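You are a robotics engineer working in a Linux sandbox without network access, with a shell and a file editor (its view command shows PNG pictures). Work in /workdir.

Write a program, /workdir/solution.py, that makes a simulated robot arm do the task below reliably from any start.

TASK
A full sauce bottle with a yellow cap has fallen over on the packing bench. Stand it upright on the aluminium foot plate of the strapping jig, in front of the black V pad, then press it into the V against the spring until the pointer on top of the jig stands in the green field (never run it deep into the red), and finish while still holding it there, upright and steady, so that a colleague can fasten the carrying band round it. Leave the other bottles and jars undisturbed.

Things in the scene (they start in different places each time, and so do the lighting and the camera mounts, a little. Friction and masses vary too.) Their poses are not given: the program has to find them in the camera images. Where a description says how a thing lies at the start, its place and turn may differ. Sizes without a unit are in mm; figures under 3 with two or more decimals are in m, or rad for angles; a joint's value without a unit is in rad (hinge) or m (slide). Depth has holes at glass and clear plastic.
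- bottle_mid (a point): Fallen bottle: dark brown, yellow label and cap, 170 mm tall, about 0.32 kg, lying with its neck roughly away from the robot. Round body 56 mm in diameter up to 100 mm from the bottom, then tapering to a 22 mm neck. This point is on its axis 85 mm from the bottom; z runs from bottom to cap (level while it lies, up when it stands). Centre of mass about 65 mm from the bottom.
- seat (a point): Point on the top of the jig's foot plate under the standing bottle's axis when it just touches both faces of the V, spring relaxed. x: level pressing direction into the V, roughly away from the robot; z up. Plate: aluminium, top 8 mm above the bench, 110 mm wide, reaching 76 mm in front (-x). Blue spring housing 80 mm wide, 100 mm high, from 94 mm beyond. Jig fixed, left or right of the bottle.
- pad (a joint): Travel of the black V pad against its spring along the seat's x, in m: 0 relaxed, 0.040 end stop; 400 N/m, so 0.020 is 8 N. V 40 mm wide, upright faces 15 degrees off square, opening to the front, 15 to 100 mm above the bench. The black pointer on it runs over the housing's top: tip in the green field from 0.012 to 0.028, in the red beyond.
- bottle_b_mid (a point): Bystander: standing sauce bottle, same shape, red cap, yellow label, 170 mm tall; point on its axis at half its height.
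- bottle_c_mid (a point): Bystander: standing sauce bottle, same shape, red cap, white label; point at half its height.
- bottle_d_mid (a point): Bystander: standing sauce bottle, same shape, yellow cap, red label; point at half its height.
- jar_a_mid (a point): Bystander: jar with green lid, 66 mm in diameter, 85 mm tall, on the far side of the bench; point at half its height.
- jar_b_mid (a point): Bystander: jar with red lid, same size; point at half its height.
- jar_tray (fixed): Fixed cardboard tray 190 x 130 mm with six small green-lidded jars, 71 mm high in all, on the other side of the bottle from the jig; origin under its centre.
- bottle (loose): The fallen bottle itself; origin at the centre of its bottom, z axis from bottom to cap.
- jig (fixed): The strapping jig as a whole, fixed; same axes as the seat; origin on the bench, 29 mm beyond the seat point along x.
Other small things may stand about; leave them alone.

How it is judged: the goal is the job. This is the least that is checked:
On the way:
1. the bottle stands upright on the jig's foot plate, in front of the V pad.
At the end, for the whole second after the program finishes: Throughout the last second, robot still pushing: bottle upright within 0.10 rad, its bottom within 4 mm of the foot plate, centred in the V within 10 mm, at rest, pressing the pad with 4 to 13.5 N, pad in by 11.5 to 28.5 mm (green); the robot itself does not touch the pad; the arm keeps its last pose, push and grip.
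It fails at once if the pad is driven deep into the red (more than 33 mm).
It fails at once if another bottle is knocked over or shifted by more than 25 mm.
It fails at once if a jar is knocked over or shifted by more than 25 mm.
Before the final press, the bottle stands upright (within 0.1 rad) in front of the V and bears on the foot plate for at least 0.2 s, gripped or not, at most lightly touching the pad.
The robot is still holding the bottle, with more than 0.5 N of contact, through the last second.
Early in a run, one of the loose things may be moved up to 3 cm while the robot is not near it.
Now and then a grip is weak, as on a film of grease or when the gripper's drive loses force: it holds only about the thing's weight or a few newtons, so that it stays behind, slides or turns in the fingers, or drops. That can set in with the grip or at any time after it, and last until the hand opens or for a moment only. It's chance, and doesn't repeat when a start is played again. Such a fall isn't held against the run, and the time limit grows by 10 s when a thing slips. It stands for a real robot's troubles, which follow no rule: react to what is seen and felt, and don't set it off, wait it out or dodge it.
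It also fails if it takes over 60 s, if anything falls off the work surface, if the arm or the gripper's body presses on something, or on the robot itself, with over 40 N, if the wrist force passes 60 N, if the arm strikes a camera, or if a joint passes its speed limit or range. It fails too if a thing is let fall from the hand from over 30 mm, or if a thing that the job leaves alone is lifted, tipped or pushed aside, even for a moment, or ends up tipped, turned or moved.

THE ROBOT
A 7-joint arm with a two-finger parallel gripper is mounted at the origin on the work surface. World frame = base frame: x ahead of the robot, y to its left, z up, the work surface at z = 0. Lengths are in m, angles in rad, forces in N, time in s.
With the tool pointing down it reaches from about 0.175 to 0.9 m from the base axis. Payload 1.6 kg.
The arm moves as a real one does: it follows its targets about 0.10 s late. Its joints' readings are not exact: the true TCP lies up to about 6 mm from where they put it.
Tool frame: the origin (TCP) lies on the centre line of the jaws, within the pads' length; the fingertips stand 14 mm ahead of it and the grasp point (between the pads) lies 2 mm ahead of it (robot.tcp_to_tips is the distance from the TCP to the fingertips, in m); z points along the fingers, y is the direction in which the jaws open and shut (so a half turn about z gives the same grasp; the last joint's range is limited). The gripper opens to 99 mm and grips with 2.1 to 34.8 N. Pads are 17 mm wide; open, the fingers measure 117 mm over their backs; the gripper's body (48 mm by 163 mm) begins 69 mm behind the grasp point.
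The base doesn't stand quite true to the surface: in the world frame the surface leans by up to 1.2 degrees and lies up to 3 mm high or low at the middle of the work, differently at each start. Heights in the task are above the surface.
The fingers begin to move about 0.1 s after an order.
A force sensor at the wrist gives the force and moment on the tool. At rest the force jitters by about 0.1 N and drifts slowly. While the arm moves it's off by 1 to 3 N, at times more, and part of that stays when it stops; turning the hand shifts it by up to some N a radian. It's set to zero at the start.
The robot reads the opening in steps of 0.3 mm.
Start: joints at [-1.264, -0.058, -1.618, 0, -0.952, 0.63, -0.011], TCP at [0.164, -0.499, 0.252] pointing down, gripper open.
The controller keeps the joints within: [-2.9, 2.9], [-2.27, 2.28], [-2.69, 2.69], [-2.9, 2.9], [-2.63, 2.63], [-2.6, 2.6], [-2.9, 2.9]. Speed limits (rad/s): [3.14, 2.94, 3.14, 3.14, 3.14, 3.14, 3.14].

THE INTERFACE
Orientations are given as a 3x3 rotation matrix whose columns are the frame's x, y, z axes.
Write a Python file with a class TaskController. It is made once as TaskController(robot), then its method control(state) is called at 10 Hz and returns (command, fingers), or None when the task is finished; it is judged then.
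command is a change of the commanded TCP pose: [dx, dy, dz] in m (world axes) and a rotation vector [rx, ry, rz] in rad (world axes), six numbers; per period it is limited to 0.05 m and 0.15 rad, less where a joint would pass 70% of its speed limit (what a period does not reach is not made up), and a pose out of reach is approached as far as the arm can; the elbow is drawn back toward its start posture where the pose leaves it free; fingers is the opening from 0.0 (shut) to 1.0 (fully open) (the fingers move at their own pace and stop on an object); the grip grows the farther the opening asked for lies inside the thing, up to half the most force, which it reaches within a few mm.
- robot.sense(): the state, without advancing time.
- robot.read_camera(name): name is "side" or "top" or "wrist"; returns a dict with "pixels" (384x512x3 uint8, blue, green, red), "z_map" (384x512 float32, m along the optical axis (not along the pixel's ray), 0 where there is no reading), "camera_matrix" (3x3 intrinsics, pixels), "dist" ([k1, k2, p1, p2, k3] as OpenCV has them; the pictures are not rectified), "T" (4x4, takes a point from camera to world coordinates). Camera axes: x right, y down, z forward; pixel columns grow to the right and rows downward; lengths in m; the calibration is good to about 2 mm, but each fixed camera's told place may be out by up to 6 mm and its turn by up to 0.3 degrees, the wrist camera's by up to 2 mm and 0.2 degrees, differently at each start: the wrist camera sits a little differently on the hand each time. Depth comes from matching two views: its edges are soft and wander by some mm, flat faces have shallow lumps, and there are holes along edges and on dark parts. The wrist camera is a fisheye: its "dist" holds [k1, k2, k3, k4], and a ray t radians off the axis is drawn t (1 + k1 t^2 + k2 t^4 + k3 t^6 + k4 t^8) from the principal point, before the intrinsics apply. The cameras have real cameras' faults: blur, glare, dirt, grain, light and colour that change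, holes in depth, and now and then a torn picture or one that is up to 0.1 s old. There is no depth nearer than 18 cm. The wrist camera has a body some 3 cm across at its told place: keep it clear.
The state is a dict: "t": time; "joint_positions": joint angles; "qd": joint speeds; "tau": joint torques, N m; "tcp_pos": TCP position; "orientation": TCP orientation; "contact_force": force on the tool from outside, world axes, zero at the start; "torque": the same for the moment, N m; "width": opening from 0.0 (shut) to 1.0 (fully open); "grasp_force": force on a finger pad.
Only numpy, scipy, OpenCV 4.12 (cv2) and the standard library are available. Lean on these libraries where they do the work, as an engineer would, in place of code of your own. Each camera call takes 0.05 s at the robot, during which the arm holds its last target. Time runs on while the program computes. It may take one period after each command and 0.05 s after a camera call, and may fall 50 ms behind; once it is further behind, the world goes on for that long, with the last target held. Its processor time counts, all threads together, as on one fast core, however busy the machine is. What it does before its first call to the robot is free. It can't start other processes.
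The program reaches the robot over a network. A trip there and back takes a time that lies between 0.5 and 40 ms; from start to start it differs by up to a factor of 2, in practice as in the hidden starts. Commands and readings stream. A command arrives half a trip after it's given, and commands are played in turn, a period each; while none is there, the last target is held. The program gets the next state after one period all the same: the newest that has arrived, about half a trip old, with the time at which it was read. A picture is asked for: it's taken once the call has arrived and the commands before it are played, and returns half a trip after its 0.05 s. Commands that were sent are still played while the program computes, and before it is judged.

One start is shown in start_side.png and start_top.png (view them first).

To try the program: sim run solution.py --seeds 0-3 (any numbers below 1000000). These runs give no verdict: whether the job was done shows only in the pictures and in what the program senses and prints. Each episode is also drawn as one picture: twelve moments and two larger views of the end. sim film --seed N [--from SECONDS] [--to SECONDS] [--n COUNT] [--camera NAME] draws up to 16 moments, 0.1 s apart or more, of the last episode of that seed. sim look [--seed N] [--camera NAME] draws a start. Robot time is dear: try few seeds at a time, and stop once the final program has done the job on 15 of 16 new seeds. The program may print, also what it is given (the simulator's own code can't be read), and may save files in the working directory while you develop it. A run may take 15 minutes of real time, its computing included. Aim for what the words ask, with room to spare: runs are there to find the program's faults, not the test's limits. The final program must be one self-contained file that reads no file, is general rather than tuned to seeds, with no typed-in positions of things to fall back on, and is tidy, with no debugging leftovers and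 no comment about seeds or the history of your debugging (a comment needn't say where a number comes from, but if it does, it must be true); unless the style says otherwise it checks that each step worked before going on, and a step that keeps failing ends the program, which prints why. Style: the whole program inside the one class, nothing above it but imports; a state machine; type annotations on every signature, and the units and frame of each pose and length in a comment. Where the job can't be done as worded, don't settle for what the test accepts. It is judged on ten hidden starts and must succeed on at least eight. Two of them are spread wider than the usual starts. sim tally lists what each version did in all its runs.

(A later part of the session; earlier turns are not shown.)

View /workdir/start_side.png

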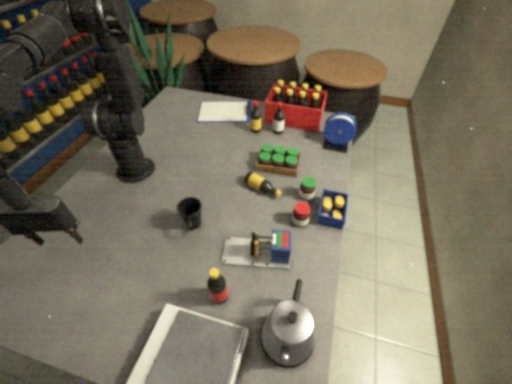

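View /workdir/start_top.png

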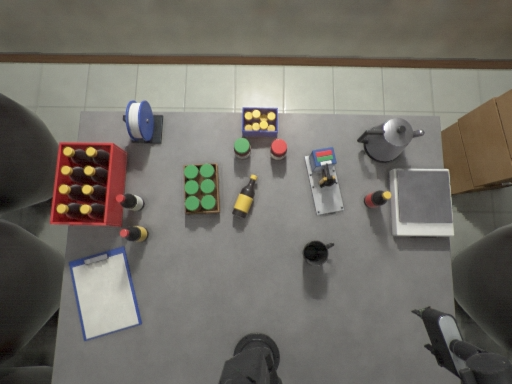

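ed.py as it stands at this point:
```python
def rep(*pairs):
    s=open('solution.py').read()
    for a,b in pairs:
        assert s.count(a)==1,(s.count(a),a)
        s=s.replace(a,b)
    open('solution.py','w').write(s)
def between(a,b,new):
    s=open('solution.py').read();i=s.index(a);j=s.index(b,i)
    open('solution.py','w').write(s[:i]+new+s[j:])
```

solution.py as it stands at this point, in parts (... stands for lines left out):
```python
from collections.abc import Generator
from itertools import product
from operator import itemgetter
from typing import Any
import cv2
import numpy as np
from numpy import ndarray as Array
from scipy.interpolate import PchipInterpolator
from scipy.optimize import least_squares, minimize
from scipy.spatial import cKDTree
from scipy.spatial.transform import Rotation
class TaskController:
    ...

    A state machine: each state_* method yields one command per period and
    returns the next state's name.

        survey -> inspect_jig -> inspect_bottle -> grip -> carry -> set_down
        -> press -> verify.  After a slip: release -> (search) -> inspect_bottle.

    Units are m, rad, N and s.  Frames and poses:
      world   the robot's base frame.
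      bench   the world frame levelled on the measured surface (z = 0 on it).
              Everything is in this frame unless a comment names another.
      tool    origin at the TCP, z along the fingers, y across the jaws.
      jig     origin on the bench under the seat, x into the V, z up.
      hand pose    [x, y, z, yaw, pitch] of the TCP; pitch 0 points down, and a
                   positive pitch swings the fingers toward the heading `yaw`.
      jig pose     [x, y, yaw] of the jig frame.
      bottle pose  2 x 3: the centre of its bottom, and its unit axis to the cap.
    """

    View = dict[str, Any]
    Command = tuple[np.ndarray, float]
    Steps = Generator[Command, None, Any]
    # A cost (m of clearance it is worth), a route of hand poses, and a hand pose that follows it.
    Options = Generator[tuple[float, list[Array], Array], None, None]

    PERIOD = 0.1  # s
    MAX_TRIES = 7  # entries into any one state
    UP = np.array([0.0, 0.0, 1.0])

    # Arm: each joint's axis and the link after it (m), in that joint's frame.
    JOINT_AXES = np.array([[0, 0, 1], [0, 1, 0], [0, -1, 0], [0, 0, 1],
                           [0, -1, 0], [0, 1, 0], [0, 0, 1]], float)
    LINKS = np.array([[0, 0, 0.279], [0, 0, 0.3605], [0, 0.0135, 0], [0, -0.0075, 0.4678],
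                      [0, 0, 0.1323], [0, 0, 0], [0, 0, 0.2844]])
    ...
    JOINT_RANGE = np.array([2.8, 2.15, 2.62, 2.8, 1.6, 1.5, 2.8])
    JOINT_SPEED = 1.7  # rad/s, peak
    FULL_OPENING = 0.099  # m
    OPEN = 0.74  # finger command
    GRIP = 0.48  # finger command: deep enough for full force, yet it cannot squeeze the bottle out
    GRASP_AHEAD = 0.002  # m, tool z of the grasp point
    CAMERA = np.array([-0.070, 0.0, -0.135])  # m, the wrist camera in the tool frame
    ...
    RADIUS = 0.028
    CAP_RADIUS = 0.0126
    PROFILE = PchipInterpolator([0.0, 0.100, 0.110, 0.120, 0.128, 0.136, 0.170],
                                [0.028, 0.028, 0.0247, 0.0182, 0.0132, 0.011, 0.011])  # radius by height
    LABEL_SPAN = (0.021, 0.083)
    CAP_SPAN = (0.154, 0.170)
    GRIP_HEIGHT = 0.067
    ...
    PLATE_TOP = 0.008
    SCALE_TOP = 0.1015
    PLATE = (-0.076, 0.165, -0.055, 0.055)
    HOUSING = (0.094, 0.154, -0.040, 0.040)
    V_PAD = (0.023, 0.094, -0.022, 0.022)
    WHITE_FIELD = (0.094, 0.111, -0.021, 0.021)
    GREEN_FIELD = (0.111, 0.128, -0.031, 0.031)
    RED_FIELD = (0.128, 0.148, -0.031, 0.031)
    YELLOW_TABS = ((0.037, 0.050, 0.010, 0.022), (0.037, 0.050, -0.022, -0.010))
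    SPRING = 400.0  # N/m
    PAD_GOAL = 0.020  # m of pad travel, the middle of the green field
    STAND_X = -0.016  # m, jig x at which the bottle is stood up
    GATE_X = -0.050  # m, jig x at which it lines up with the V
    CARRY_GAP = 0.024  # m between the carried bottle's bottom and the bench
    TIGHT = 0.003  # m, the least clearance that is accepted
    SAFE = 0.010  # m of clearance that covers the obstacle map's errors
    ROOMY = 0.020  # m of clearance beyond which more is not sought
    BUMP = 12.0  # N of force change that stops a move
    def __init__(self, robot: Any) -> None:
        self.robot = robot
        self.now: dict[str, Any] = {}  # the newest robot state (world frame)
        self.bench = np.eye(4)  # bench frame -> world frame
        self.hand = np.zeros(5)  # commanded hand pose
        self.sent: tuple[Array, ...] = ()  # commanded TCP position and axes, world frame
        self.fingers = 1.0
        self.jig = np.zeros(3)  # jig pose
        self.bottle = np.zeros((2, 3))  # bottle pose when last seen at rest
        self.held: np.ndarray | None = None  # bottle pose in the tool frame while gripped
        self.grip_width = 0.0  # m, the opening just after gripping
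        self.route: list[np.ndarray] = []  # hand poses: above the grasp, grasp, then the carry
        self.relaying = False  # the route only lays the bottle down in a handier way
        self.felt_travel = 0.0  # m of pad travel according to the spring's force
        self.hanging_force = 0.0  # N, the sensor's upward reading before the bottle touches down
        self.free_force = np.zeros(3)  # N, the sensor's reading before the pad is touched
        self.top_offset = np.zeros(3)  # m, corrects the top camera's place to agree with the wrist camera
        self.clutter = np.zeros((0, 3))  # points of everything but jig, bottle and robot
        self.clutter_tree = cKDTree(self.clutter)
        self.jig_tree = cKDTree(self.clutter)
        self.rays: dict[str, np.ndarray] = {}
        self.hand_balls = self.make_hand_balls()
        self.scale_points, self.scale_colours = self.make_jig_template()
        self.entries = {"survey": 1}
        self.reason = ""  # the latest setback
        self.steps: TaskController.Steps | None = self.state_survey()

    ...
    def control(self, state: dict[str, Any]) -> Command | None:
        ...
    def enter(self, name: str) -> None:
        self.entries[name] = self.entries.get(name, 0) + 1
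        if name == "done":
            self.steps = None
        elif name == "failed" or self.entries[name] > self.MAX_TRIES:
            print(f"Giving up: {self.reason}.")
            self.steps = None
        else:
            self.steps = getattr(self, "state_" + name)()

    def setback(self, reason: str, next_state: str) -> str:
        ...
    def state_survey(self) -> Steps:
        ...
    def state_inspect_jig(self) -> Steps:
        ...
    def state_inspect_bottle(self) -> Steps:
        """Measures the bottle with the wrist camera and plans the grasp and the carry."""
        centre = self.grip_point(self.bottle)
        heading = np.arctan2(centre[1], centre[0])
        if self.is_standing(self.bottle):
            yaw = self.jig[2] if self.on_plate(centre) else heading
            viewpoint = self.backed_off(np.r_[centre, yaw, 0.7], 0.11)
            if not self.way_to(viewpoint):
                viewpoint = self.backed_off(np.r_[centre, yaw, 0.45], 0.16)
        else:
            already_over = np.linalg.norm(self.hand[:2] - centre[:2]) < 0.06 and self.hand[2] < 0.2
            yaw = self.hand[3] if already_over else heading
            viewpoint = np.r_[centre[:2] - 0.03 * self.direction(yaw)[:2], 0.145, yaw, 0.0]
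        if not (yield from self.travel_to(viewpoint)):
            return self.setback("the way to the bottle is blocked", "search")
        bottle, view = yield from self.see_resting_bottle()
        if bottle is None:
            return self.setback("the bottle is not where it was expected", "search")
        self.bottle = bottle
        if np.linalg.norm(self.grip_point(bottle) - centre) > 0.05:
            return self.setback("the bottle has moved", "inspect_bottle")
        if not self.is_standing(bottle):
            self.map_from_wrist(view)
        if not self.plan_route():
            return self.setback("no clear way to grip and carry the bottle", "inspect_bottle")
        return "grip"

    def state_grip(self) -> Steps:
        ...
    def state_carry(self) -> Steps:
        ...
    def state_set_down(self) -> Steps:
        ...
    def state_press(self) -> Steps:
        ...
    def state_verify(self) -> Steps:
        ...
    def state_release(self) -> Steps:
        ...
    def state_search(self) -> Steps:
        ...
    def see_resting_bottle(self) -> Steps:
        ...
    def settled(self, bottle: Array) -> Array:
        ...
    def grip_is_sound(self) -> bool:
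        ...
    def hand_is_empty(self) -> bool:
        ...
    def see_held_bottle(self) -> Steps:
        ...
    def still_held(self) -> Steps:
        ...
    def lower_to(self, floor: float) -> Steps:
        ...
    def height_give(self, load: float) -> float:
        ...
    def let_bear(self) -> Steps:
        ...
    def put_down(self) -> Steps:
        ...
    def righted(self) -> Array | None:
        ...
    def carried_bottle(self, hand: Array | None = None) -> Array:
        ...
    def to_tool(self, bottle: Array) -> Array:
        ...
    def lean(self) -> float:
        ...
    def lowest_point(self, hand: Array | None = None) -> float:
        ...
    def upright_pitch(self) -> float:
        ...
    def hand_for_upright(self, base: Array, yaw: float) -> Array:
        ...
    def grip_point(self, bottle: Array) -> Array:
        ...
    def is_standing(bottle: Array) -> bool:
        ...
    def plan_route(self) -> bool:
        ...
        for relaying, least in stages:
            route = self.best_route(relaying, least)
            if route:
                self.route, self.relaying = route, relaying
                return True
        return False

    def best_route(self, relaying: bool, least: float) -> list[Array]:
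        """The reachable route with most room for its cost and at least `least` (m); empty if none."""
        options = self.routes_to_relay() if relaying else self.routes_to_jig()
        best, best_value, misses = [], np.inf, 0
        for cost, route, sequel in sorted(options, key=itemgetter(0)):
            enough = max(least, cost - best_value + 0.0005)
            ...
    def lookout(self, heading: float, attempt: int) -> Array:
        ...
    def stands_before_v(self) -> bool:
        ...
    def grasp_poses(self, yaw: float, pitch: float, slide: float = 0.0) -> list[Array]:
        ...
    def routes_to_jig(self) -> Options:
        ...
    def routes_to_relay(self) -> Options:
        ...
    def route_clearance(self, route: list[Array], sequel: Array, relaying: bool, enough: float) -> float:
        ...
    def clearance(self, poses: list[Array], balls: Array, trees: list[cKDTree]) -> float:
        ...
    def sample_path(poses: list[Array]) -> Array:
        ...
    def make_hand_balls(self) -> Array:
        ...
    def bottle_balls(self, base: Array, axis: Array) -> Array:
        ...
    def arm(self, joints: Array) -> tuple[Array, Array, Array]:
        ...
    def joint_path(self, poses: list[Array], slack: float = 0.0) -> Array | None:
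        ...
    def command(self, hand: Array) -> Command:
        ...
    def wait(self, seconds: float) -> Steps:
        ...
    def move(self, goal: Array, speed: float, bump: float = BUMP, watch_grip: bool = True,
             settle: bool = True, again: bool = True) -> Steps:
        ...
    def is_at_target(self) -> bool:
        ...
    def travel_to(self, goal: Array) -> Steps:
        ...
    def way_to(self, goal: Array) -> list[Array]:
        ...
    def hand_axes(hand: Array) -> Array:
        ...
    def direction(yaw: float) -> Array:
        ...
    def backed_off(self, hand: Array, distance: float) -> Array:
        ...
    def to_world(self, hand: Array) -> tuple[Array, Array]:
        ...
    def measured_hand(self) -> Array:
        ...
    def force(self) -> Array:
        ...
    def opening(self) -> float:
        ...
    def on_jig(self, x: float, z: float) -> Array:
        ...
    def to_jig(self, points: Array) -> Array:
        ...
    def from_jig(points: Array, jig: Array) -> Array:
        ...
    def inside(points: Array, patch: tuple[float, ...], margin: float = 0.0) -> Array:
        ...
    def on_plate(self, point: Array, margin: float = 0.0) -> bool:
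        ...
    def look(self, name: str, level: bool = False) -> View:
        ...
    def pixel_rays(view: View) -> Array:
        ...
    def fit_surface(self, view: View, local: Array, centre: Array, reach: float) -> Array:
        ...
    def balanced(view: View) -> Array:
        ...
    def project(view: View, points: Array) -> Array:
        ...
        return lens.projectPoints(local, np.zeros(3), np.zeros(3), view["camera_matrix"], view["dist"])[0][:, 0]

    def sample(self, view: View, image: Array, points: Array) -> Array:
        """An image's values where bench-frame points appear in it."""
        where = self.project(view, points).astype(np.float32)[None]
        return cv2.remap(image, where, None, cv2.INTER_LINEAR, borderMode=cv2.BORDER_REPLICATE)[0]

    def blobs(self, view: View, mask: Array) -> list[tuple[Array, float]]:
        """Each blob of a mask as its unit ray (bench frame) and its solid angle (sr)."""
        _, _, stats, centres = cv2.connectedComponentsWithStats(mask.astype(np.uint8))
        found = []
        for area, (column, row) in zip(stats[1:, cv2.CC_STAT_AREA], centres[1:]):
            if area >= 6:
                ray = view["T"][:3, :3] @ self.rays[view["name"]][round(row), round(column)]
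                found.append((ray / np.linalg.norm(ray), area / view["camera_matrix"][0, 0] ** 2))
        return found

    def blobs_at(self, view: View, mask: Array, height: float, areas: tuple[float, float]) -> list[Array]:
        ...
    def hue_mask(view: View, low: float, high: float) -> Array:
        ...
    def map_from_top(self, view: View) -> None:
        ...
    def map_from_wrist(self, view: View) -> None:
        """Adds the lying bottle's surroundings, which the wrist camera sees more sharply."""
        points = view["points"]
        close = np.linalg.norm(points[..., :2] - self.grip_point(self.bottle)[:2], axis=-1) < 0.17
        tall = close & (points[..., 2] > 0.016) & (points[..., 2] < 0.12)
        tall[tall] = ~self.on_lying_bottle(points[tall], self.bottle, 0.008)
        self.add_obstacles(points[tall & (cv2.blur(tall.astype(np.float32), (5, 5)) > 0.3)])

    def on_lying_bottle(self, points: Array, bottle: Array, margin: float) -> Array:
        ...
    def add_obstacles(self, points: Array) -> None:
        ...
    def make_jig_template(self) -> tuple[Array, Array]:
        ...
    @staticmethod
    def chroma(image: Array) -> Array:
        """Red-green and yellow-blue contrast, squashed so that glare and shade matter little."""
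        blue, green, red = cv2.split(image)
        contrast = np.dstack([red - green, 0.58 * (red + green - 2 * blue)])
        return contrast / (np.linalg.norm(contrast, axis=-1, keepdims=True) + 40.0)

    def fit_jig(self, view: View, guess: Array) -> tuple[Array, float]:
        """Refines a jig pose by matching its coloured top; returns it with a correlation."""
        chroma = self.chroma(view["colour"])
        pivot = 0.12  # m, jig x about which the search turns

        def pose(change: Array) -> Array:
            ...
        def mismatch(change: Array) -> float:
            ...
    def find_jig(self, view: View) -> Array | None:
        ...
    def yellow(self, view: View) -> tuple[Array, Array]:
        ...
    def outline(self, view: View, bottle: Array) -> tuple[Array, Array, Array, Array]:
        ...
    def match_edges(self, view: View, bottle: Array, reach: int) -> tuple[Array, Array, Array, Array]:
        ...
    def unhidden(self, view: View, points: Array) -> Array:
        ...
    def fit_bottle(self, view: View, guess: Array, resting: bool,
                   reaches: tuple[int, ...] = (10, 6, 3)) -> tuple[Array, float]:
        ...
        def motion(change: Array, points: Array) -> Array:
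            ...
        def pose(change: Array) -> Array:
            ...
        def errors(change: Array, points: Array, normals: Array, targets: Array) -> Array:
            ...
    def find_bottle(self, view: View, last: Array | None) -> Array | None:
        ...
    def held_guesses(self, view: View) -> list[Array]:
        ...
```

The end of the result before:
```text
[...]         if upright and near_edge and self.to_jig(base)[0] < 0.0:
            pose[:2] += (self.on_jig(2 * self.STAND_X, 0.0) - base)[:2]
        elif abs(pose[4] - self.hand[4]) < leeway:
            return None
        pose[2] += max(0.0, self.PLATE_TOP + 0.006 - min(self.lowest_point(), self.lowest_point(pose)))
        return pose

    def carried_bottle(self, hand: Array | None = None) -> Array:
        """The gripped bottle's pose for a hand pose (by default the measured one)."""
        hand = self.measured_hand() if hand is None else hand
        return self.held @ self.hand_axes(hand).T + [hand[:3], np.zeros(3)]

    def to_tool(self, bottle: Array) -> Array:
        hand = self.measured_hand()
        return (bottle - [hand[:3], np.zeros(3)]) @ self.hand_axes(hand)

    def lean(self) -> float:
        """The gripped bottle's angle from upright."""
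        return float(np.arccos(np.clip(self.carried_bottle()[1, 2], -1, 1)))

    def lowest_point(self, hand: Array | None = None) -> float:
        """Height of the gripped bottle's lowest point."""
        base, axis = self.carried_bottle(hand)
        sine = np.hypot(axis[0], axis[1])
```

```bash
cd /workdir; export OMP_NUM_THREADS=1 OPENBLAS_NUM_THREADS=1; python3 - <<'E'
from ed import *
between('''        heading = np.arctan2(centre[1], centre[0])
        if self.is_standing''','''        bottle, view = yield''','''        yaw = np.arctan2(centre[1], centre[0])
        if self.is_standing(self.bottle):  # from behind: hand pitch (rad) and distance (m)
            yaw = self.jig[2] if self.on_plate(centre) else yaw
            viewpoints = [self.backed_off(np.r_[centre, yaw, pitch], distance)
                          for pitch, distance in ((0.7, 0.11), (0.45, 0.16))]
        else:  # from straight above: hand height (m)
            already_over = np.linalg.norm(self.hand[:2] - centre[:2]) < 0.06 and self.hand[2] < 0.2
            yaw = self.hand[3] if already_over else yaw
            viewpoints = [np.r_[centre[:2] - 0.03 * self.direction(yaw)[:2], height, yaw, 0.0]
                          for height in (0.145, 0.21)]
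        viewpoint = next(filter(self.way_to, viewpoints), None)
        if viewpoint is None or not (yield from self.travel_to(viewpoint)):
            return self.setback("the way to the bottle is blocked", "search")
''')
rep(('elif name == "failed" or self.entries','elif self.entries'),
('''        tall[tall] = ~self.on_lying_bottle(points[tall], self.bottle, 0.008)
''','''        tall[tall] = ~self.on_lying_bottle(points[tall], self.bottle, 0.008)
        # A bottle that was moved may have been mapped as clutter from above.
        self.clutter = self.clutter[~self.on_lying_bottle(self.clutter, self.bottle, 0.015)]
'''),
('''    Units are m, rad, N and s.  Frames and poses:''','''    Every length is in m, angle in rad, force in N and time in s.  Frames and poses:'''),
('tuple[np.ndarray, float]','tuple[Array, float]'),('self.held: np.ndarray |','self.held: Array |'),('list[np.ndarray]','list[Array]'),('dict[str, np.ndarray] = {}','dict[str, Array] = {}  # each camera\'s pixel rays, camera frame'),
('self.jig = np.zeros(3)  # jig pose','self.jig = np.zeros(3)  # jig pose (m, rad; bench frame)'),
('# commanded hand pose','# commanded hand pose (m, rad; bench frame)'),
('# bottle pose when last seen at rest','# bottle pose when last seen at rest (m; bench frame)'),
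('# bottle pose in the tool frame while gripped','# bottle pose while gripped (m; tool frame)'),
('# hand poses: above the grasp, grasp, then the carry','# hand poses (m, rad; bench frame): short of the grasp, grasp, carry'),
('# points of everything but jig, bottle and robot','# points on all but jig, bottle and robot (m; bench frame)'),
('# commanded TCP position and axes, world frame','# commanded TCP position and axes (m; world frame)'),
('# bench frame -> world frame','# takes points (m) from the bench frame to the world frame'),
)
E
sed -n '490,$p' solution.py; python3 - <<'E'
import ast
t=ast.parse(open('/workdir/solution.py').read())
for n in ast.walk(t):
    if isinstance(n,ast.Lambda): print('lambda',n.lineno)
    if isinstance(n,ast.FunctionDef) and (n.returns is None or any(a.annotation is None and a.arg!='self' for a in n.args.args)): print(n.name)
print([type(n).__name__ for n in t.body])
E
```

```text
        """The hand pose that holds the bottle upright with its bottom at `base`."""
        hand = np.r_[0, 0, 0, yaw, self.upright_pitch()]
        hand[:3] = base - self.hand_axes(hand) @ self.held[0]
        return hand

    def grip_point(self, bottle: Array) -> Array:
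        return bottle[0] + self.GRIP_HEIGHT * bottle[1]

    @staticmethod
    def is_standing(bottle: Array) -> bool:
        return bool(bottle[1, 2] > 0.7)

    # ----------------------------------------------------------------- planning

    def plan_route(self) -> bool:
        """Chooses the grasp and carry; returns whether there is one.

        Rather than squeeze past something, the bottle is first laid down in the clear, but
        not twice running if there is any other way.
        """
        stages = [(False, self.SAFE), (True, self.SAFE), (False, self.TIGHT), (True, self.TIGHT)]
        if self.relaying:
            del stages[1]
        for relaying, least in stages:
            route = self.best_route(relaying, least)
            if route:
                self.route, self.relaying = route, relaying
                return True
        return False

    def best_route(self, relaying: bool, least: float) -> list[Array]:
        """The reachable route with most room for its cost and at least `least` (m); empty if none."""
        options = self.routes_to_relay() if relaying else self.routes_to_jig()
        best, best_value, misses = [], np.inf, 0
        for cost, route, sequel in sorted(options, key=itemgetter(0)):
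            enough = max(least, cost - best_value + 0.0005)
            if enough > self.ROOMY or misses > 60:
                break
            room = min(self.route_clearance(route, sequel, relaying, enough), self.ROOMY)
            if room < enough:
                continue
            if self.joint_path([self.hand, *route] if relaying else [self.hand, *route, sequel]) is None:
                misses += 1
            else:
                best, best_value = route, cost - room
        return best

    def lookout(self, heading: float, attempt: int) -> Array:
        """A high hand pose that overlooks the bench at `heading`, or to either side on later attempts."""
        heading += (0.0, -0.6, 0.6)[(attempt - 1) % 3]
        return np.r_[0.34 * self.direction(heading)[:2], 0.27, heading, 0.0]

    def stands_before_v(self) -> bool:
        x, y, _ = self.to_jig(self.bottle[0])
        return self.is_standing(self.bottle) and self.PLATE[0] < x < 0.01 and abs(y) < 0.02

    def grasp_poses(self, yaw: float, pitch: float, slide: float = 0.0) -> list[Array]:
        """Hand poses short of and at a grasp `slide` (m) toward the cap from the bottle's grip point."""
        point = self.grip_point(self.bottle) + slide * self.bottle[1]
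        grasp = self.backed_off(np.r_[point, yaw, pitch], self.GRASP_AHEAD)
        if self.is_standing(self.bottle):
            return [self.backed_off(grasp, 0.06), grasp]
        return [grasp + [0, 0, 0.06, 0, 0], grasp]

    def routes_to_jig(self) -> Options:
        """Routes from the grasp to an upright pose before the V; the sequel is the end of the press."""
        axis, standing = self.bottle[1], self.is_standing(self.bottle)
        # The hand's pitch once the bottle stands, its skew from the pressing direction, and their costs.
        pitches = {0.85: 0.0, 0.72: 0.003, 0.98: 0.003, 1.1: 0.006, 0.6: 0.009}
        skews = {0.0: 0.0, -0.14: 0.007, 0.14: 0.007}
        for pitch, skew in product(pitches, skews):
            press_yaw = self.jig[2] + skew
            pressed = np.r_[self.on_jig(self.PAD_GOAL, self.PLATE_TOP + self.GRIP_HEIGHT), press_yaw, pitch]
            for swing in (0.0, -0.4, 0.4, -0.8, 0.8) if standing else (0.0,):
                cost = pitches[pitch] + skews[skew] + 0.005 * abs(swing)
                if standing:
                    start = self.grasp_poses(press_yaw + swing, pitch)
                else:
                    start = self.grasp_poses(np.arctan2(axis[1], axis[0]), pitch - np.pi / 2)
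                if self.stands_before_v():
                    lifted = start[1] + [0, 0, 0.010, 0, 0]
                    lined_up = np.r_[self.on_jig(self.STAND_X, lifted[2]), press_yaw, pitch]
                    yield cost, [*start, lifted, lined_up], pressed
                    continue
                for extra, wide in product((0.0, 0.04, 0.11), (0.0, 0.035)):  # m higher, m farther from the V
                    lifted = start[1] + [0, 0, (self.CARRY_GAP if standing else 0.036) + extra, 0, 0]
                    height = self.GRIP_HEIGHT + self.CARRY_GAP + extra
                    gate = np.r_[self.on_jig(self.GATE_X - wide, height), press_yaw, pitch]
                    back = max(0.03, self.to_jig(lifted[:3])[0] - self.GATE_X + wide)
                    drawn_back = np.r_[lifted[:2] - back * self.direction(self.jig[2])[:2], (lifted + gate)[2:] / 2]
                    total = cost + 0.16 * extra + 0.06 * wide
                    yield total, [*start, lifted, gate], pressed
                    yield total + 0.004, [*start, lifted, drawn_back, gate], pressed

    def routes_to_relay(self) -> Options:
        """Routes that lay an awkwardly placed bottle down again, in the clear and neck outward.

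        Any grasp on its body will do for that.  The sequel is the usual grasp at the new place.
        """
        if self.is_standing(self.bottle):
            return
        neck = np.arctan2(self.bottle[1, 1], self.bottle[1, 0])
        grasps = []
        for yaw, pitch, slide in product((neck, neck - np.copysign(np.pi, neck)),
                                         (0.0, -0.35, 0.35, -0.7, 0.7), (0.0, -0.015, 0.015, -0.028)):
            start = self.grasp_poses(yaw, pitch, slide)
            cost = 0.002 * (abs(yaw) + abs(pitch)) + 0.2 * abs(slide)
            room = min(self.clearance(start, self.hand_balls, [self.clutter_tree, self.jig_tree]), self.ROOMY)
            if room > self.TIGHT and abs(yaw) < 2.5:
                grasps.append((cost - room, cost, start))
        turns = sorted({-np.clip(neck, -most, most) for most in (1.3, 2.2)})
        shifts = (0.0, -0.07, 0.07, -0.14, 0.14)  # m
        for _, grasp_cost, start in sorted(grasps, key=itemgetter(0))[:3]:
            for turn, dx, dy, extra in product(turns, shifts, shifts, (0.0, 0.09)):
                lifted = start[1] + [0, 0, self.CARRY_GAP + extra, 0, 0]
                moved = lifted + [dx, dy, 0, turn, 0]
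                if not 0.40 < np.hypot(*moved[:2]) < 0.66 or self.on_plate(moved[:3], margin=0.07):
                    continue
                cost = grasp_cost + 0.02 * (np.hypot(dx, dy) + 0.5 * dx) + 0.1 * extra
                cost += 0.003 * abs(neck + turn)
                sequel = np.r_[moved[:2], self.RADIUS, neck + turn, -0.7]
                if extra:
                    yield cost, [*start, lifted, moved, moved - [0, 0, extra, 0, 0]], sequel
                else:
                    yield cost, [*start, lifted, moved], sequel
                    yield cost + 0.002, [*start, lifted, lifted + [dx, dy, 0, 0, 0], moved], sequel

    def route_clearance(self, route: list[Array], sequel: Array, relaying: bool, enough: float) -> float:
        """The least gap between obstacles and the hand or its load along a route and at its sequel.

        Returns early once the gap is known to be less than `enough`.
        """
        grasp = route[1]
        load = self.bottle_balls(*(self.bottle - [grasp[:3], np.zeros(3)]) @ self.hand_axes(grasp))
        trees = [self.clutter_tree, self.jig_tree]
        room = self.clearance([grasp], self.hand_balls, trees)
        if room >= enough and relaying:
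            room = min(room, self.clearance([sequel], self.hand_balls, trees))
        elif room >= enough:
            room = min(room, self.clearance([route[-1], sequel], np.vstack([self.hand_balls, load]), trees[:1]))
        if room >= enough:
            # The bottle may start out touching something, as long as it gets no closer.
            avoid = trees[:1] if self.stands_before_v() else trees
            allowance = max(0.0, 0.012 - self.clearance([grasp], load, avoid))
            room = min(room, self.clearance(route[1:], load, avoid) + allowance,
                       self.clearance(route[-1:], load, avoid))
        if room >= enough:
            room = min(room, self.clearance(route, self.hand_balls, trees))
        return room

    def clearance(self, poses: list[Array], balls: Array, trees: list[cKDTree]) -> float:
        """Least gap between point sets and balls (tool frame x, y, z, radius) along hand poses."""
        path = self.sample_path(poses)
        centres = balls[:, :3] @ self.hand_axes(path).transpose(0, 2, 1) + path[:, None, :3]
        gap = np.inf
        for tree in trees:
            for radius in np.unique(balls[:, 3]):
                distance, _ = tree.query(centres[:, balls[:, 3] == radius],
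                                         distance_upper_bound=radius + self.ROOMY)
                gap = min(gap, distance.min() - radius)
        return float(gap)

    @staticmethod
    def sample_path(poses: list[Array]) -> Array:
        """Hand poses at most 25 mm and 0.15 rad apart along straight legs."""
        path = [poses[0][None]]
        for a, b in zip(poses, poses[1:]):
            count = 1 + int(max(np.linalg.norm((b - a)[:3]) / 0.025, np.linalg.norm((b - a)[3:]) / 0.15))
            path.append(np.linspace(a, b, count + 1)[1:])
        return np.vstack(path)

    def make_hand_balls(self) -> Array:
        """Balls (tool frame x, y, z, radius) that fill fingers, body, camera and wrist."""
        fingers = product([0.0], [-0.037, 0.037], [0.005, -0.008, -0.021], [0.009])
        brackets = product([0.0], [-0.046, 0.046], [-0.038], [0.013])
        carriages = product([-0.008, 0.008], [-0.075, -0.058, -0.04, 0.04, 0.058, 0.075], [-0.060], [0.013])
        body = product([-0.012, 0.012], np.linspace(-0.07, 0.07, 7), [-0.079, -0.105, -0.13], [0.013])
        camera = [(*self.CAMERA, 0.022), (*self.CAMERA + [0.025, 0.0, 0.0], 0.022)]
        wrist = [(0.0, 0.0, -0.17, 0.045), (0.0, 0.0, -0.21, 0.045), (0.0, 0.0, -0.284, 0.075)]
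        return np.array([*fingers, *brackets, *carriages, *body, *camera, *wrist])

    def bottle_balls(self, base: Array, axis: Array) -> Array:
        """Balls (x, y, z, radius) that fill a bottle, in the frame of `base` and `axis`."""
        along = np.array([0.020, 0.045, 0.070, 0.095, 0.135, 0.160])
        return np.c_[base + along[:, None] * axis, [self.RADIUS] * 4 + [self.CAP_RADIUS] * 2]

    def arm(self, joints: Array) -> tuple[Array, Array, Array]:
        """Joint origins followed by the TCP, the TCP's axes and the Jacobian (world frame)."""
        axes, points, spins = np.eye(3), [np.zeros(3)], []
        for angle, axis, link in zip(joints, self.JOINT_AXES, self.LINKS):
            spins.append(axes @ axis)
            axes = axes @ cv2.Rodrigues(angle * axis)[0]
            points.append(points[-1] + axes @ link)
        points, spins = np.array(points), np.array(spins)
        return points, axes, np.vstack([np.cross(spins, points[-1] - points[:-1]).T, spins.T])

    def joint_path(self, poses: list[Array], slack: float = 0.0) -> Array | None:
        """Predicts the joint angles along hand poses; None if they leave their range plus `slack` (rad)."""
        path = [self.now["joint_positions"]]
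        limits = np.maximum(self.JOINT_RANGE + slack, np.abs(path[0]) + 0.005)
        for pose in self.sample_path(poses):
            position, axes = self.to_world(pose)
            joints = path[-1]
            for _ in range(3):
                points, reached, jacobian = self.arm(joints)
                error = np.r_[position - points[-1], cv2.Rodrigues(axes @ reached.T)[0].ravel()]
                joints = joints + jacobian.T @ np.linalg.solve(jacobian @ jacobian.T + 1e-4 * np.eye(6), error)
            if np.linalg.norm(error[:3]) > 0.005 or np.any(np.abs(joints) > limits):
                return None
            path.append(joints)
        return np.array(path[1:])

    # ------------------------------------------------------------------- motion

    def command(self, hand: Array) -> Command:
        """The command that takes the arm's target to a hand pose."""
        position, axes = self.to_world(hand)
        turn = Rotation.from_matrix(axes @ self.sent[1].T).as_rotvec()
        change = np.r_[position - self.sent[0], turn]
        self.hand, self.sent = hand, (position, axes)
        return change, self.fingers

    def wait(self, seconds: float) -> Steps:
        for _ in range(round(seconds / self.PERIOD)):
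            yield self.command(self.hand)

    def move(self, goal: Array, speed: float, bump: float = BUMP, watch_grip: bool = True,
             settle: bool = True, again: bool = True) -> Steps:
        """Moves straight to a hand pose (peak `speed` in m/s); returns whether it got there."""
        start, force = self.hand, self.force()
        joints = self.joint_path([start, goal], slack=0.05)
        if joints is None:
            return False
        # The time each stretch needs at peak speed, then a soft start and stop over the whole.
        even = max(np.linalg.norm((goal - start)[:3]) / speed, np.linalg.norm((goal - start)[3:]) / 1.1, 0.1)
        needs = np.maximum(np.abs(np.diff(joints, axis=0)).max(axis=1) / self.JOINT_SPEED, even / (len(joints) - 1))
        clock = np.r_[0.0, np.cumsum(needs)]
        count = int(np.ceil(np.pi / 2 * clock[-1] / self.PERIOD))
        eased = (1 - np.cos(np.linspace(0, np.pi, count + 1)[1:])) / 2
        shares = np.interp(eased * clock[-1], clock, np.linspace(0, 1, len(clock)))
        for share in np.r_[shares, np.ones(3 if settle else 0)]:
            yield self.command(start + share * (goal - start))
            if np.linalg.norm(self.force() - force) > bump:
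                yield self.command(self.measured_hand())
                return False
            if watch_grip and self.held is not None and not self.grip_is_sound():
                return False
        if settle and not self.is_at_target():
            # What the arm cannot follow is dropped from its target, so take up the target afresh.
            yield from self.wait(0.3)
            self.sent = (self.now["tcp_pos"].copy(), self.now["orientation"].copy())
            self.hand = self.measured_hand()
            return again and (yield from self.move(goal, speed, bump, watch_grip, again=False))
        return True

    def is_at_target(self) -> bool:
        turn = Rotation.from_matrix(self.sent[1] @ self.now["orientation"].T).magnitude()
        return bool(np.linalg.norm(self.sent[0] - self.now["tcp_pos"]) < 0.007 and turn < 0.035)

    def travel_to(self, goal: Array) -> Steps:
        """Takes the empty hand to a pose; returns whether it got there."""
        way = self.way_to(goal)
        for pose in way:
            if not (yield from self.move(pose, speed=0.42, settle=pose is goal)):
< truncated lines 265-505 >
...   @staticmethod
    def chroma(image: Array) -> Array:
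        """Red-green and yellow-blue contrast, squashed so that glare and shade matter little."""
        blue, green, red = cv2.split(image)
        contrast = np.dstack([red - green, 0.58 * (red + green - 2 * blue)])
        return contrast / (np.linalg.norm(contrast, axis=-1, keepdims=True) + 40.0)

    def fit_jig(self, view: View, guess: Array) -> tuple[Array, float]:
        """Refines a jig pose by matching its coloured top; returns it with a correlation."""
        chroma = self.chroma(view["colour"])
        pivot = 0.12  # m, jig x about which the search turns

        def pose(change: Array) -> Array:
            yaw = guess[2] + change[2] / pivot
            swing = pivot * (self.direction(guess[2]) - self.direction(yaw))
            return np.r_[guess[:2] + change[:2] + swing[:2], yaw]

        def mismatch(change: Array) -> float:
            seen = self.sample(view, chroma, self.from_jig(self.scale_points, pose(change)))
            return -float(np.sum(seen * self.scale_colours) / (np.linalg.norm(seen) + 1e-9))

        starts = np.array(list(product((-0.01, 0.0, 0.01), (-0.01, 0.0, 0.01), (-0.02, 0.0, 0.02))))
        start = min(starts, key=mismatch)
        simplex = start + 0.006 * np.vstack([np.zeros(3), np.eye(3)])
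        best = minimize(mismatch, start, method="Nelder-Mead",
                        options={"initial_simplex": simplex, "xatol": 2e-4, "fatol": 1e-3})
        return pose(best.x), -best.fun

    def find_jig(self, view: View) -> Array | None:
        """Finds the jig by its green field with the red one just beyond."""
        greens = self.blobs_at(view, self.hue_mask(view, 90, 175), self.SCALE_TOP, (3e-4, 2.5e-3))
        reds = self.blobs_at(view, self.hue_mask(view, 325, 380), self.SCALE_TOP, (3e-4, 2.5e-3))
        best, best_score = None, 0.6
        for green, red in product(greens, reds):
            if 0.010 < np.linalg.norm(red - green) < 0.030:
                yaw = np.arctan2(*(red - green)[1::-1])
                seat = green - np.mean(self.GREEN_FIELD[:2]) * self.direction(yaw)
                jig, score = self.fit_jig(view, np.r_[seat[:2], yaw])
                if score > best_score:
                    best, best_score = jig, score
        return best

    # -------------------------------------------------------- seeing the bottle

    def yellow(self, view: View) -> tuple[Array, Array]:
        """A mask of the yellow things, and an image of yellowness and brightness (cached in the view)."""
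        if "yellow" not in view:
            blue, green, red = cv2.split(view["colour"])
            raw_blue, raw_green, raw_red = cv2.split(view["pixels"].astype(np.float32))
            strength = np.minimum(red, green) - blue - np.maximum(0.0, red - green - 0.3 * (red - blue))
            # Overexposed yellow is nearly white, but then it is also free of grain.
            raw = np.minimum(raw_red, raw_green)
            strength += 3 * np.clip((raw - 240) / 14, 0, 1) * np.clip(np.minimum(strength, raw - raw_blue), 0, None)
            strength = np.clip(strength - np.maximum(0.0, green - red), 0, 140)
            mask = (strength > np.maximum(18, 0.12 * red)) & (strength > 0.4 * cv2.dilate(strength, np.ones((5, 5))))
            mask = cv2.morphologyEx(mask.astype(np.uint8), cv2.MORPH_OPEN, np.ones((2, 2), np.uint8))
            view["yellow"] = mask, np.dstack([strength, (red + green) / 2])
        return view["yellow"]

    def outline(self, view: View, bottle: Array) -> tuple[Array, Array, Array, Array]:
        """The bottle's edges as the camera sees them, one row per sample.

        Returns points, the edge's direction, a direction across it, and the signs of the
        step in yellowness and in brightness that is met on crossing it that way.
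        """
        base, axis = bottle
        height = (view["T"][:3, 3] - base) @ axis
        near = view["T"][:3, 3] - base - height * axis
        distance = np.linalg.norm(near)
        near, side = near / distance, np.cross(axis, near) / distance
        leaves_yellow, darkens, brightens = (-1.0, 0.0), (0.0, -1.0), (0.0, 1.0)
        rows = []  # height, radius, angle from the near side, way across a rim (0: a flank), flank slope, signs
        for along, radius, way, signs in ((self.LABEL_SPAN[0], self.RADIUS, -1, darkens),
                                          (self.LABEL_SPAN[1], self.RADIUS, 1, darkens),
                                          (self.CAP_SPAN[0], self.CAP_RADIUS, -1, darkens),
                                          (self.CAP_SPAN[1], self.CAP_RADIUS, 1, leaves_yellow)):
            facing = np.arccos(min(radius / distance, 1.0))
            if along == self.CAP_SPAN[1] and height > along:  # the cap's top is seen, so its far rim is the edge
                angles = np.linspace(facing + 0.2, 2 * np.pi - facing - 0.2, 16)
            else:
                angles = np.linspace(-0.65, 0.65, 8 if facing > 0.7 else 0) * facing
            rows += [(along, radius, angle, way, 0.0, *signs) for angle in angles]
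        glass = np.r_[0.087, 0.093, np.linspace(0.100, 0.112, 8), 0.116, 0.122, 0.128, 0.141, 0.148]
        flanks = [(along, self.RADIUS, 0.0, leaves_yellow) for along in np.linspace(*self.LABEL_SPAN, 8)[1:-1]]
        flanks += [(along, self.CAP_RADIUS, 0.0, leaves_yellow) for along in np.linspace(*self.CAP_SPAN, 6)[1:-1]]
        flanks += zip(glass, self.PROFILE(glass), self.PROFILE(glass, 1), [brightens] * len(glass))
        for along, radius, slope, signs in flanks:
            cosine = (radius + slope * (height - along)) / distance
            if abs(cosine) < 0.98:
                rows += [(along, radius, turn * np.arccos(cosine), 0, slope, *signs) for turn in (-1, 1)]
        table = np.array(rows).reshape(-1, 7)
        along, radius, angle, way, slope = table.T[:5, :, None]
        outward = np.cos(angle) * near + np.sin(angle) * side
        points = base + along * axis + radius * outward
        shown = self.unhidden(view, points)
        for level in self.CAP_SPAN if height > self.CAP_SPAN[1] else ():  # the cap hides what lies behind it
            crossing = radius * outward + (distance * near - radius * outward) * (level - along) / (height - along)
            shown &= (along[:, 0] >= self.CAP_SPAN[0]) | (np.linalg.norm(crossing, axis=1) > 1.1 * self.CAP_RADIUS)
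        directions = np.where(way == 0, axis + slope * outward, np.cross(axis, outward))
        crossings = np.where(way == 0, outward - slope * axis, way * axis)
        return points[shown], directions[shown], crossings[shown], table[shown, 5:]

    def match_edges(self, view: View, bottle: Array, reach: int) -> tuple[Array, Array, Array, Array]:
        """Looks for each visible outline point's edge within `reach` pixels.

        Returns the points, their normals in the picture, the pixel positions of the
        edges, and whether one was found.
        """
        points, along, across, signs = self.outline(view, bottle)
        if len(points) < 16:
            return points, points[:, :2], points[:, :2], np.zeros(len(points), bool)
        nudged = np.vstack([points, points + 1e-3 * along, points + 1e-3 * across])
        pixels, ahead, aside = self.project(view, nudged).reshape(3, -1, 2)
        normals = (ahead - pixels)[:, ::-1] * [1, -1]
        normals *= np.copysign(1 / (np.linalg.norm(normals, axis=1) + 1e-9),
                               np.sum(normals * (aside - pixels), axis=1))[:, None]
        offsets = np.arange(-reach - 1, reach + 1.1, 0.25)
        lines = (pixels[:, None] + offsets[:, None] * normals[:, None]).astype(np.float32)
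        profiles = cv2.remap(self.yellow(view)[1], lines, None, cv2.INTER_LINEAR)
        rises, offsets = profiles[:, 8:] - profiles[:, :-8], offsets[4:-4]
        # Glare can bleach the yellow, so on its border a step in brightness counts either way.
        steps = np.sum(rises * signs[:, None], axis=2) + 0.5 * np.abs(rises[..., 1] * signs[:, :1])
        best = np.argmax(steps * (1 - 0.4 * (offsets / reach) ** 2), axis=1)
        found = (steps[np.arange(len(best)), best] > 7) & (best > 0) & (best < len(offsets) - 1)
        return points, normals, pixels + offsets[best, None] * normals, found

    def unhidden(self, view: View, points: Array) -> Array:
        """Which points the gripper's body and fingers do not hide from the camera."""
        if view["name"] != "wrist":
            return np.ones(points.shape[:-1], bool)
        hand = self.measured_hand()
        eye = (view["T"][:3, 3] - hand[:3]) @ self.hand_axes(hand)
        local = (points - hand[:3]) @ self.hand_axes(hand)
        at_body = eye + (local - eye) * ((-0.067 - eye[2]) / np.maximum(local[..., 2:] - eye[2], 1e-3))
        behind_body = (at_body[..., 0] > -0.027) & (local[..., 2] > -0.067)
        by_finger = (local[..., 0] > -0.012) & (local[..., 2] < 0.016) & (np.abs(local[..., 1]) > 0.022)
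        return ~behind_body & ~by_finger

    def fit_bottle(self, view: View, guess: Array, resting: bool,
                   reaches: tuple[int, ...] = (10, 6, 3)) -> tuple[Array, float]:
        """Refines a bottle pose on its edges; returns it with the share of the edges that match.

        `reaches` are the wrist camera's search ranges (pixels) in successive rounds.
        A resting bottle is kept near the guess's height and slope, and the wrist camera's
        depth on the label is used too.  A gripped one is kept between the pads.
        """
        centre = self.grip_point(guess)
        across = np.linalg.svd(guess[1:])[2][1:]
        hand = self.measured_hand()
        pads, jaws = self.backed_off(hand, -self.GRASP_AHEAD)[:3], self.hand_axes(hand)[:, 1]
        label = np.zeros((0, 3))
        if resting and view["name"] == "wrist":
            label = view["points"][cv2.erode(self.yellow(view)[0], np.ones((5, 5), np.uint8)) > 0]
            label = label[np.linalg.norm(label - centre, axis=1) < 0.055]
            label = label[::len(label) // 40 + 1]

        def motion(change: Array, points: Array) -> Array:
            """Shifts points by change[:3] and tips them about the grip point by change[3:] (m per 0.1 m)."""
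            return (points - centre) @ cv2.Rodrigues(change[3:] @ across / 0.1)[0].T + centre + change[:3]

        def pose(change: Array) -> Array:
            base, tip = motion(change, np.array([guess[0], guess[0] + guess[1]]))
            return np.array([base, tip - base])

        def errors(change: Array, points: Array, normals: Array, targets: Array) -> Array:
            base, axis = pose(change)
            terms = [np.sum((self.project(view, motion(change, points)) - targets) * normals, axis=1),
                     (np.linalg.norm(np.cross(label - base, axis), axis=1) - self.RADIUS) / 0.002, change / 0.02]
            if resting:
                tipped = (axis - guess[1]) / ([0.01] * 3 if self.is_standing(guess) else [np.inf, np.inf, 0.03])
                terms.append(np.tile([change[2] / 0.004, *tipped], 8))
            else:
                miss = np.cross(base - pads, axis)
                terms.append(np.tile([*miss / 0.004, axis @ jaws / 0.02], 4))
            return np.concatenate(terms)

        change = np.zeros(5)
        for reach in reaches if view["name"] == "wrist" else (4, 3):
            points, normals, targets, found = self.match_edges(view, pose(change), reach)
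            if found.sum() < 10:
                return guess, 0.0
            unmoved = (points[found] - centre - change[:3]) @ cv2.Rodrigues(change[3:] @ across / 0.1)[0] + centre
            change = least_squares(errors, change, args=(unmoved, normals[found], targets[found]),
                                   loss="soft_l1", x_scale=0.005, max_nfev=6, ftol=1e-2).x
        points, normals, targets, found = self.match_edges(view, pose(change), 3)
        if not found.any():
            return guess, 0.0
        misses = np.abs(np.sum((self.project(view, points) - targets) * normals, axis=1))
        base, axis = pose(change)
        if resting and abs(axis[2]) < 0.03:  # flat on the surface
            base, axis = base + self.GRIP_HEIGHT * axis[2] * self.UP, axis * [1, 1, 0]
        elif resting and self.is_standing(guess):
            base, axis = base + self.GRIP_HEIGHT * (axis - self.UP), self.UP
        return np.array([base, axis]), float(np.mean(found & (misses < 1.5)))

    def find_bottle(self, view: View, last: Array | None) -> Array | None:
        """Finds the bottle lying anywhere, or standing near the point `last` if that is given."""
        mask, _ = self.yellow(view)
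        cap_areas, label_areas = (1.2e-4, 1.2e-3), (1.2e-3, 6e-3)  # m^2
        guesses = []
        for label, cap in product(self.blobs_at(view, mask, 0.042, label_areas),
                                  self.blobs_at(view, mask, 0.032, cap_areas)):
            span = (cap - label) * [1, 1, 0]
            if 0.085 < np.linalg.norm(span) < 0.14:
                axis = span / np.linalg.norm(span)
                guesses.append([np.r_[cap[:2], self.RADIUS] - np.mean(self.CAP_SPAN) * axis, axis])
        if last is not None:
            for cap in self.blobs_at(view, mask, 0.167, cap_areas):
                if np.linalg.norm((cap - last)[:2]) < 0.15:
                    guesses.append([np.r_[cap[:2], self.PLATE_TOP * self.on_plate(cap, 0.02)], self.UP])
        best, best_score = None, 0.7
        for guess in np.array(guesses):
            bottle, score = self.fit_bottle(view, guess, resting=True)
            centres = bottle[0] + np.mean([self.LABEL_SPAN, self.CAP_SPAN], axis=1)[:, None] * bottle[1]
            toward = np.cross(bottle[1], np.cross(view["T"][:3, 3] - centres[0], bottle[1]))
            faces = centres + np.outer([self.RADIUS, self.CAP_RADIUS], toward / np.linalg.norm(toward))
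            blue, green, red = self.sample(view, view["colour"], faces).T
            both_yellow = np.all(green - blue > np.maximum(3.0, 0.35 * (red - blue)))
            on_surface = abs(self.grip_point(bottle)[2] - self.grip_point(guess)[2]) < 0.012
            if score > best_score and both_yellow and on_surface:
                best, best_score = bottle, score
        return best

    def held_guesses(self, view: View) -> list[Array]:
        """Poses of a slipped bottle that still runs between the pads, one for each possible cap."""
        pads, guesses = self.measured_hand()[:3], []
        for ray, solid_angle in self.blobs(view, self.yellow(view)[0]):
            cap = view["T"][:3, 3] + ray * np.sqrt(5.5e-4 / solid_angle)  # the cap shows about 550 mm^2
            if 0.02 < np.linalg.norm(cap - pads) < 0.17:
                axis = (cap - pads) / np.linalg.norm(cap - pads)
                guesses.append(np.array([cap - np.mean(self.CAP_SPAN) * axis, axis]))
        return guesses
['ImportFrom', 'ImportFrom', 'ImportFrom', 'ImportFrom', 'Import', 'Import', 'ImportFrom', 'ImportFrom', 'ImportFrom', 'ImportFrom', 'ImportFrom', 'ClassDef']
```

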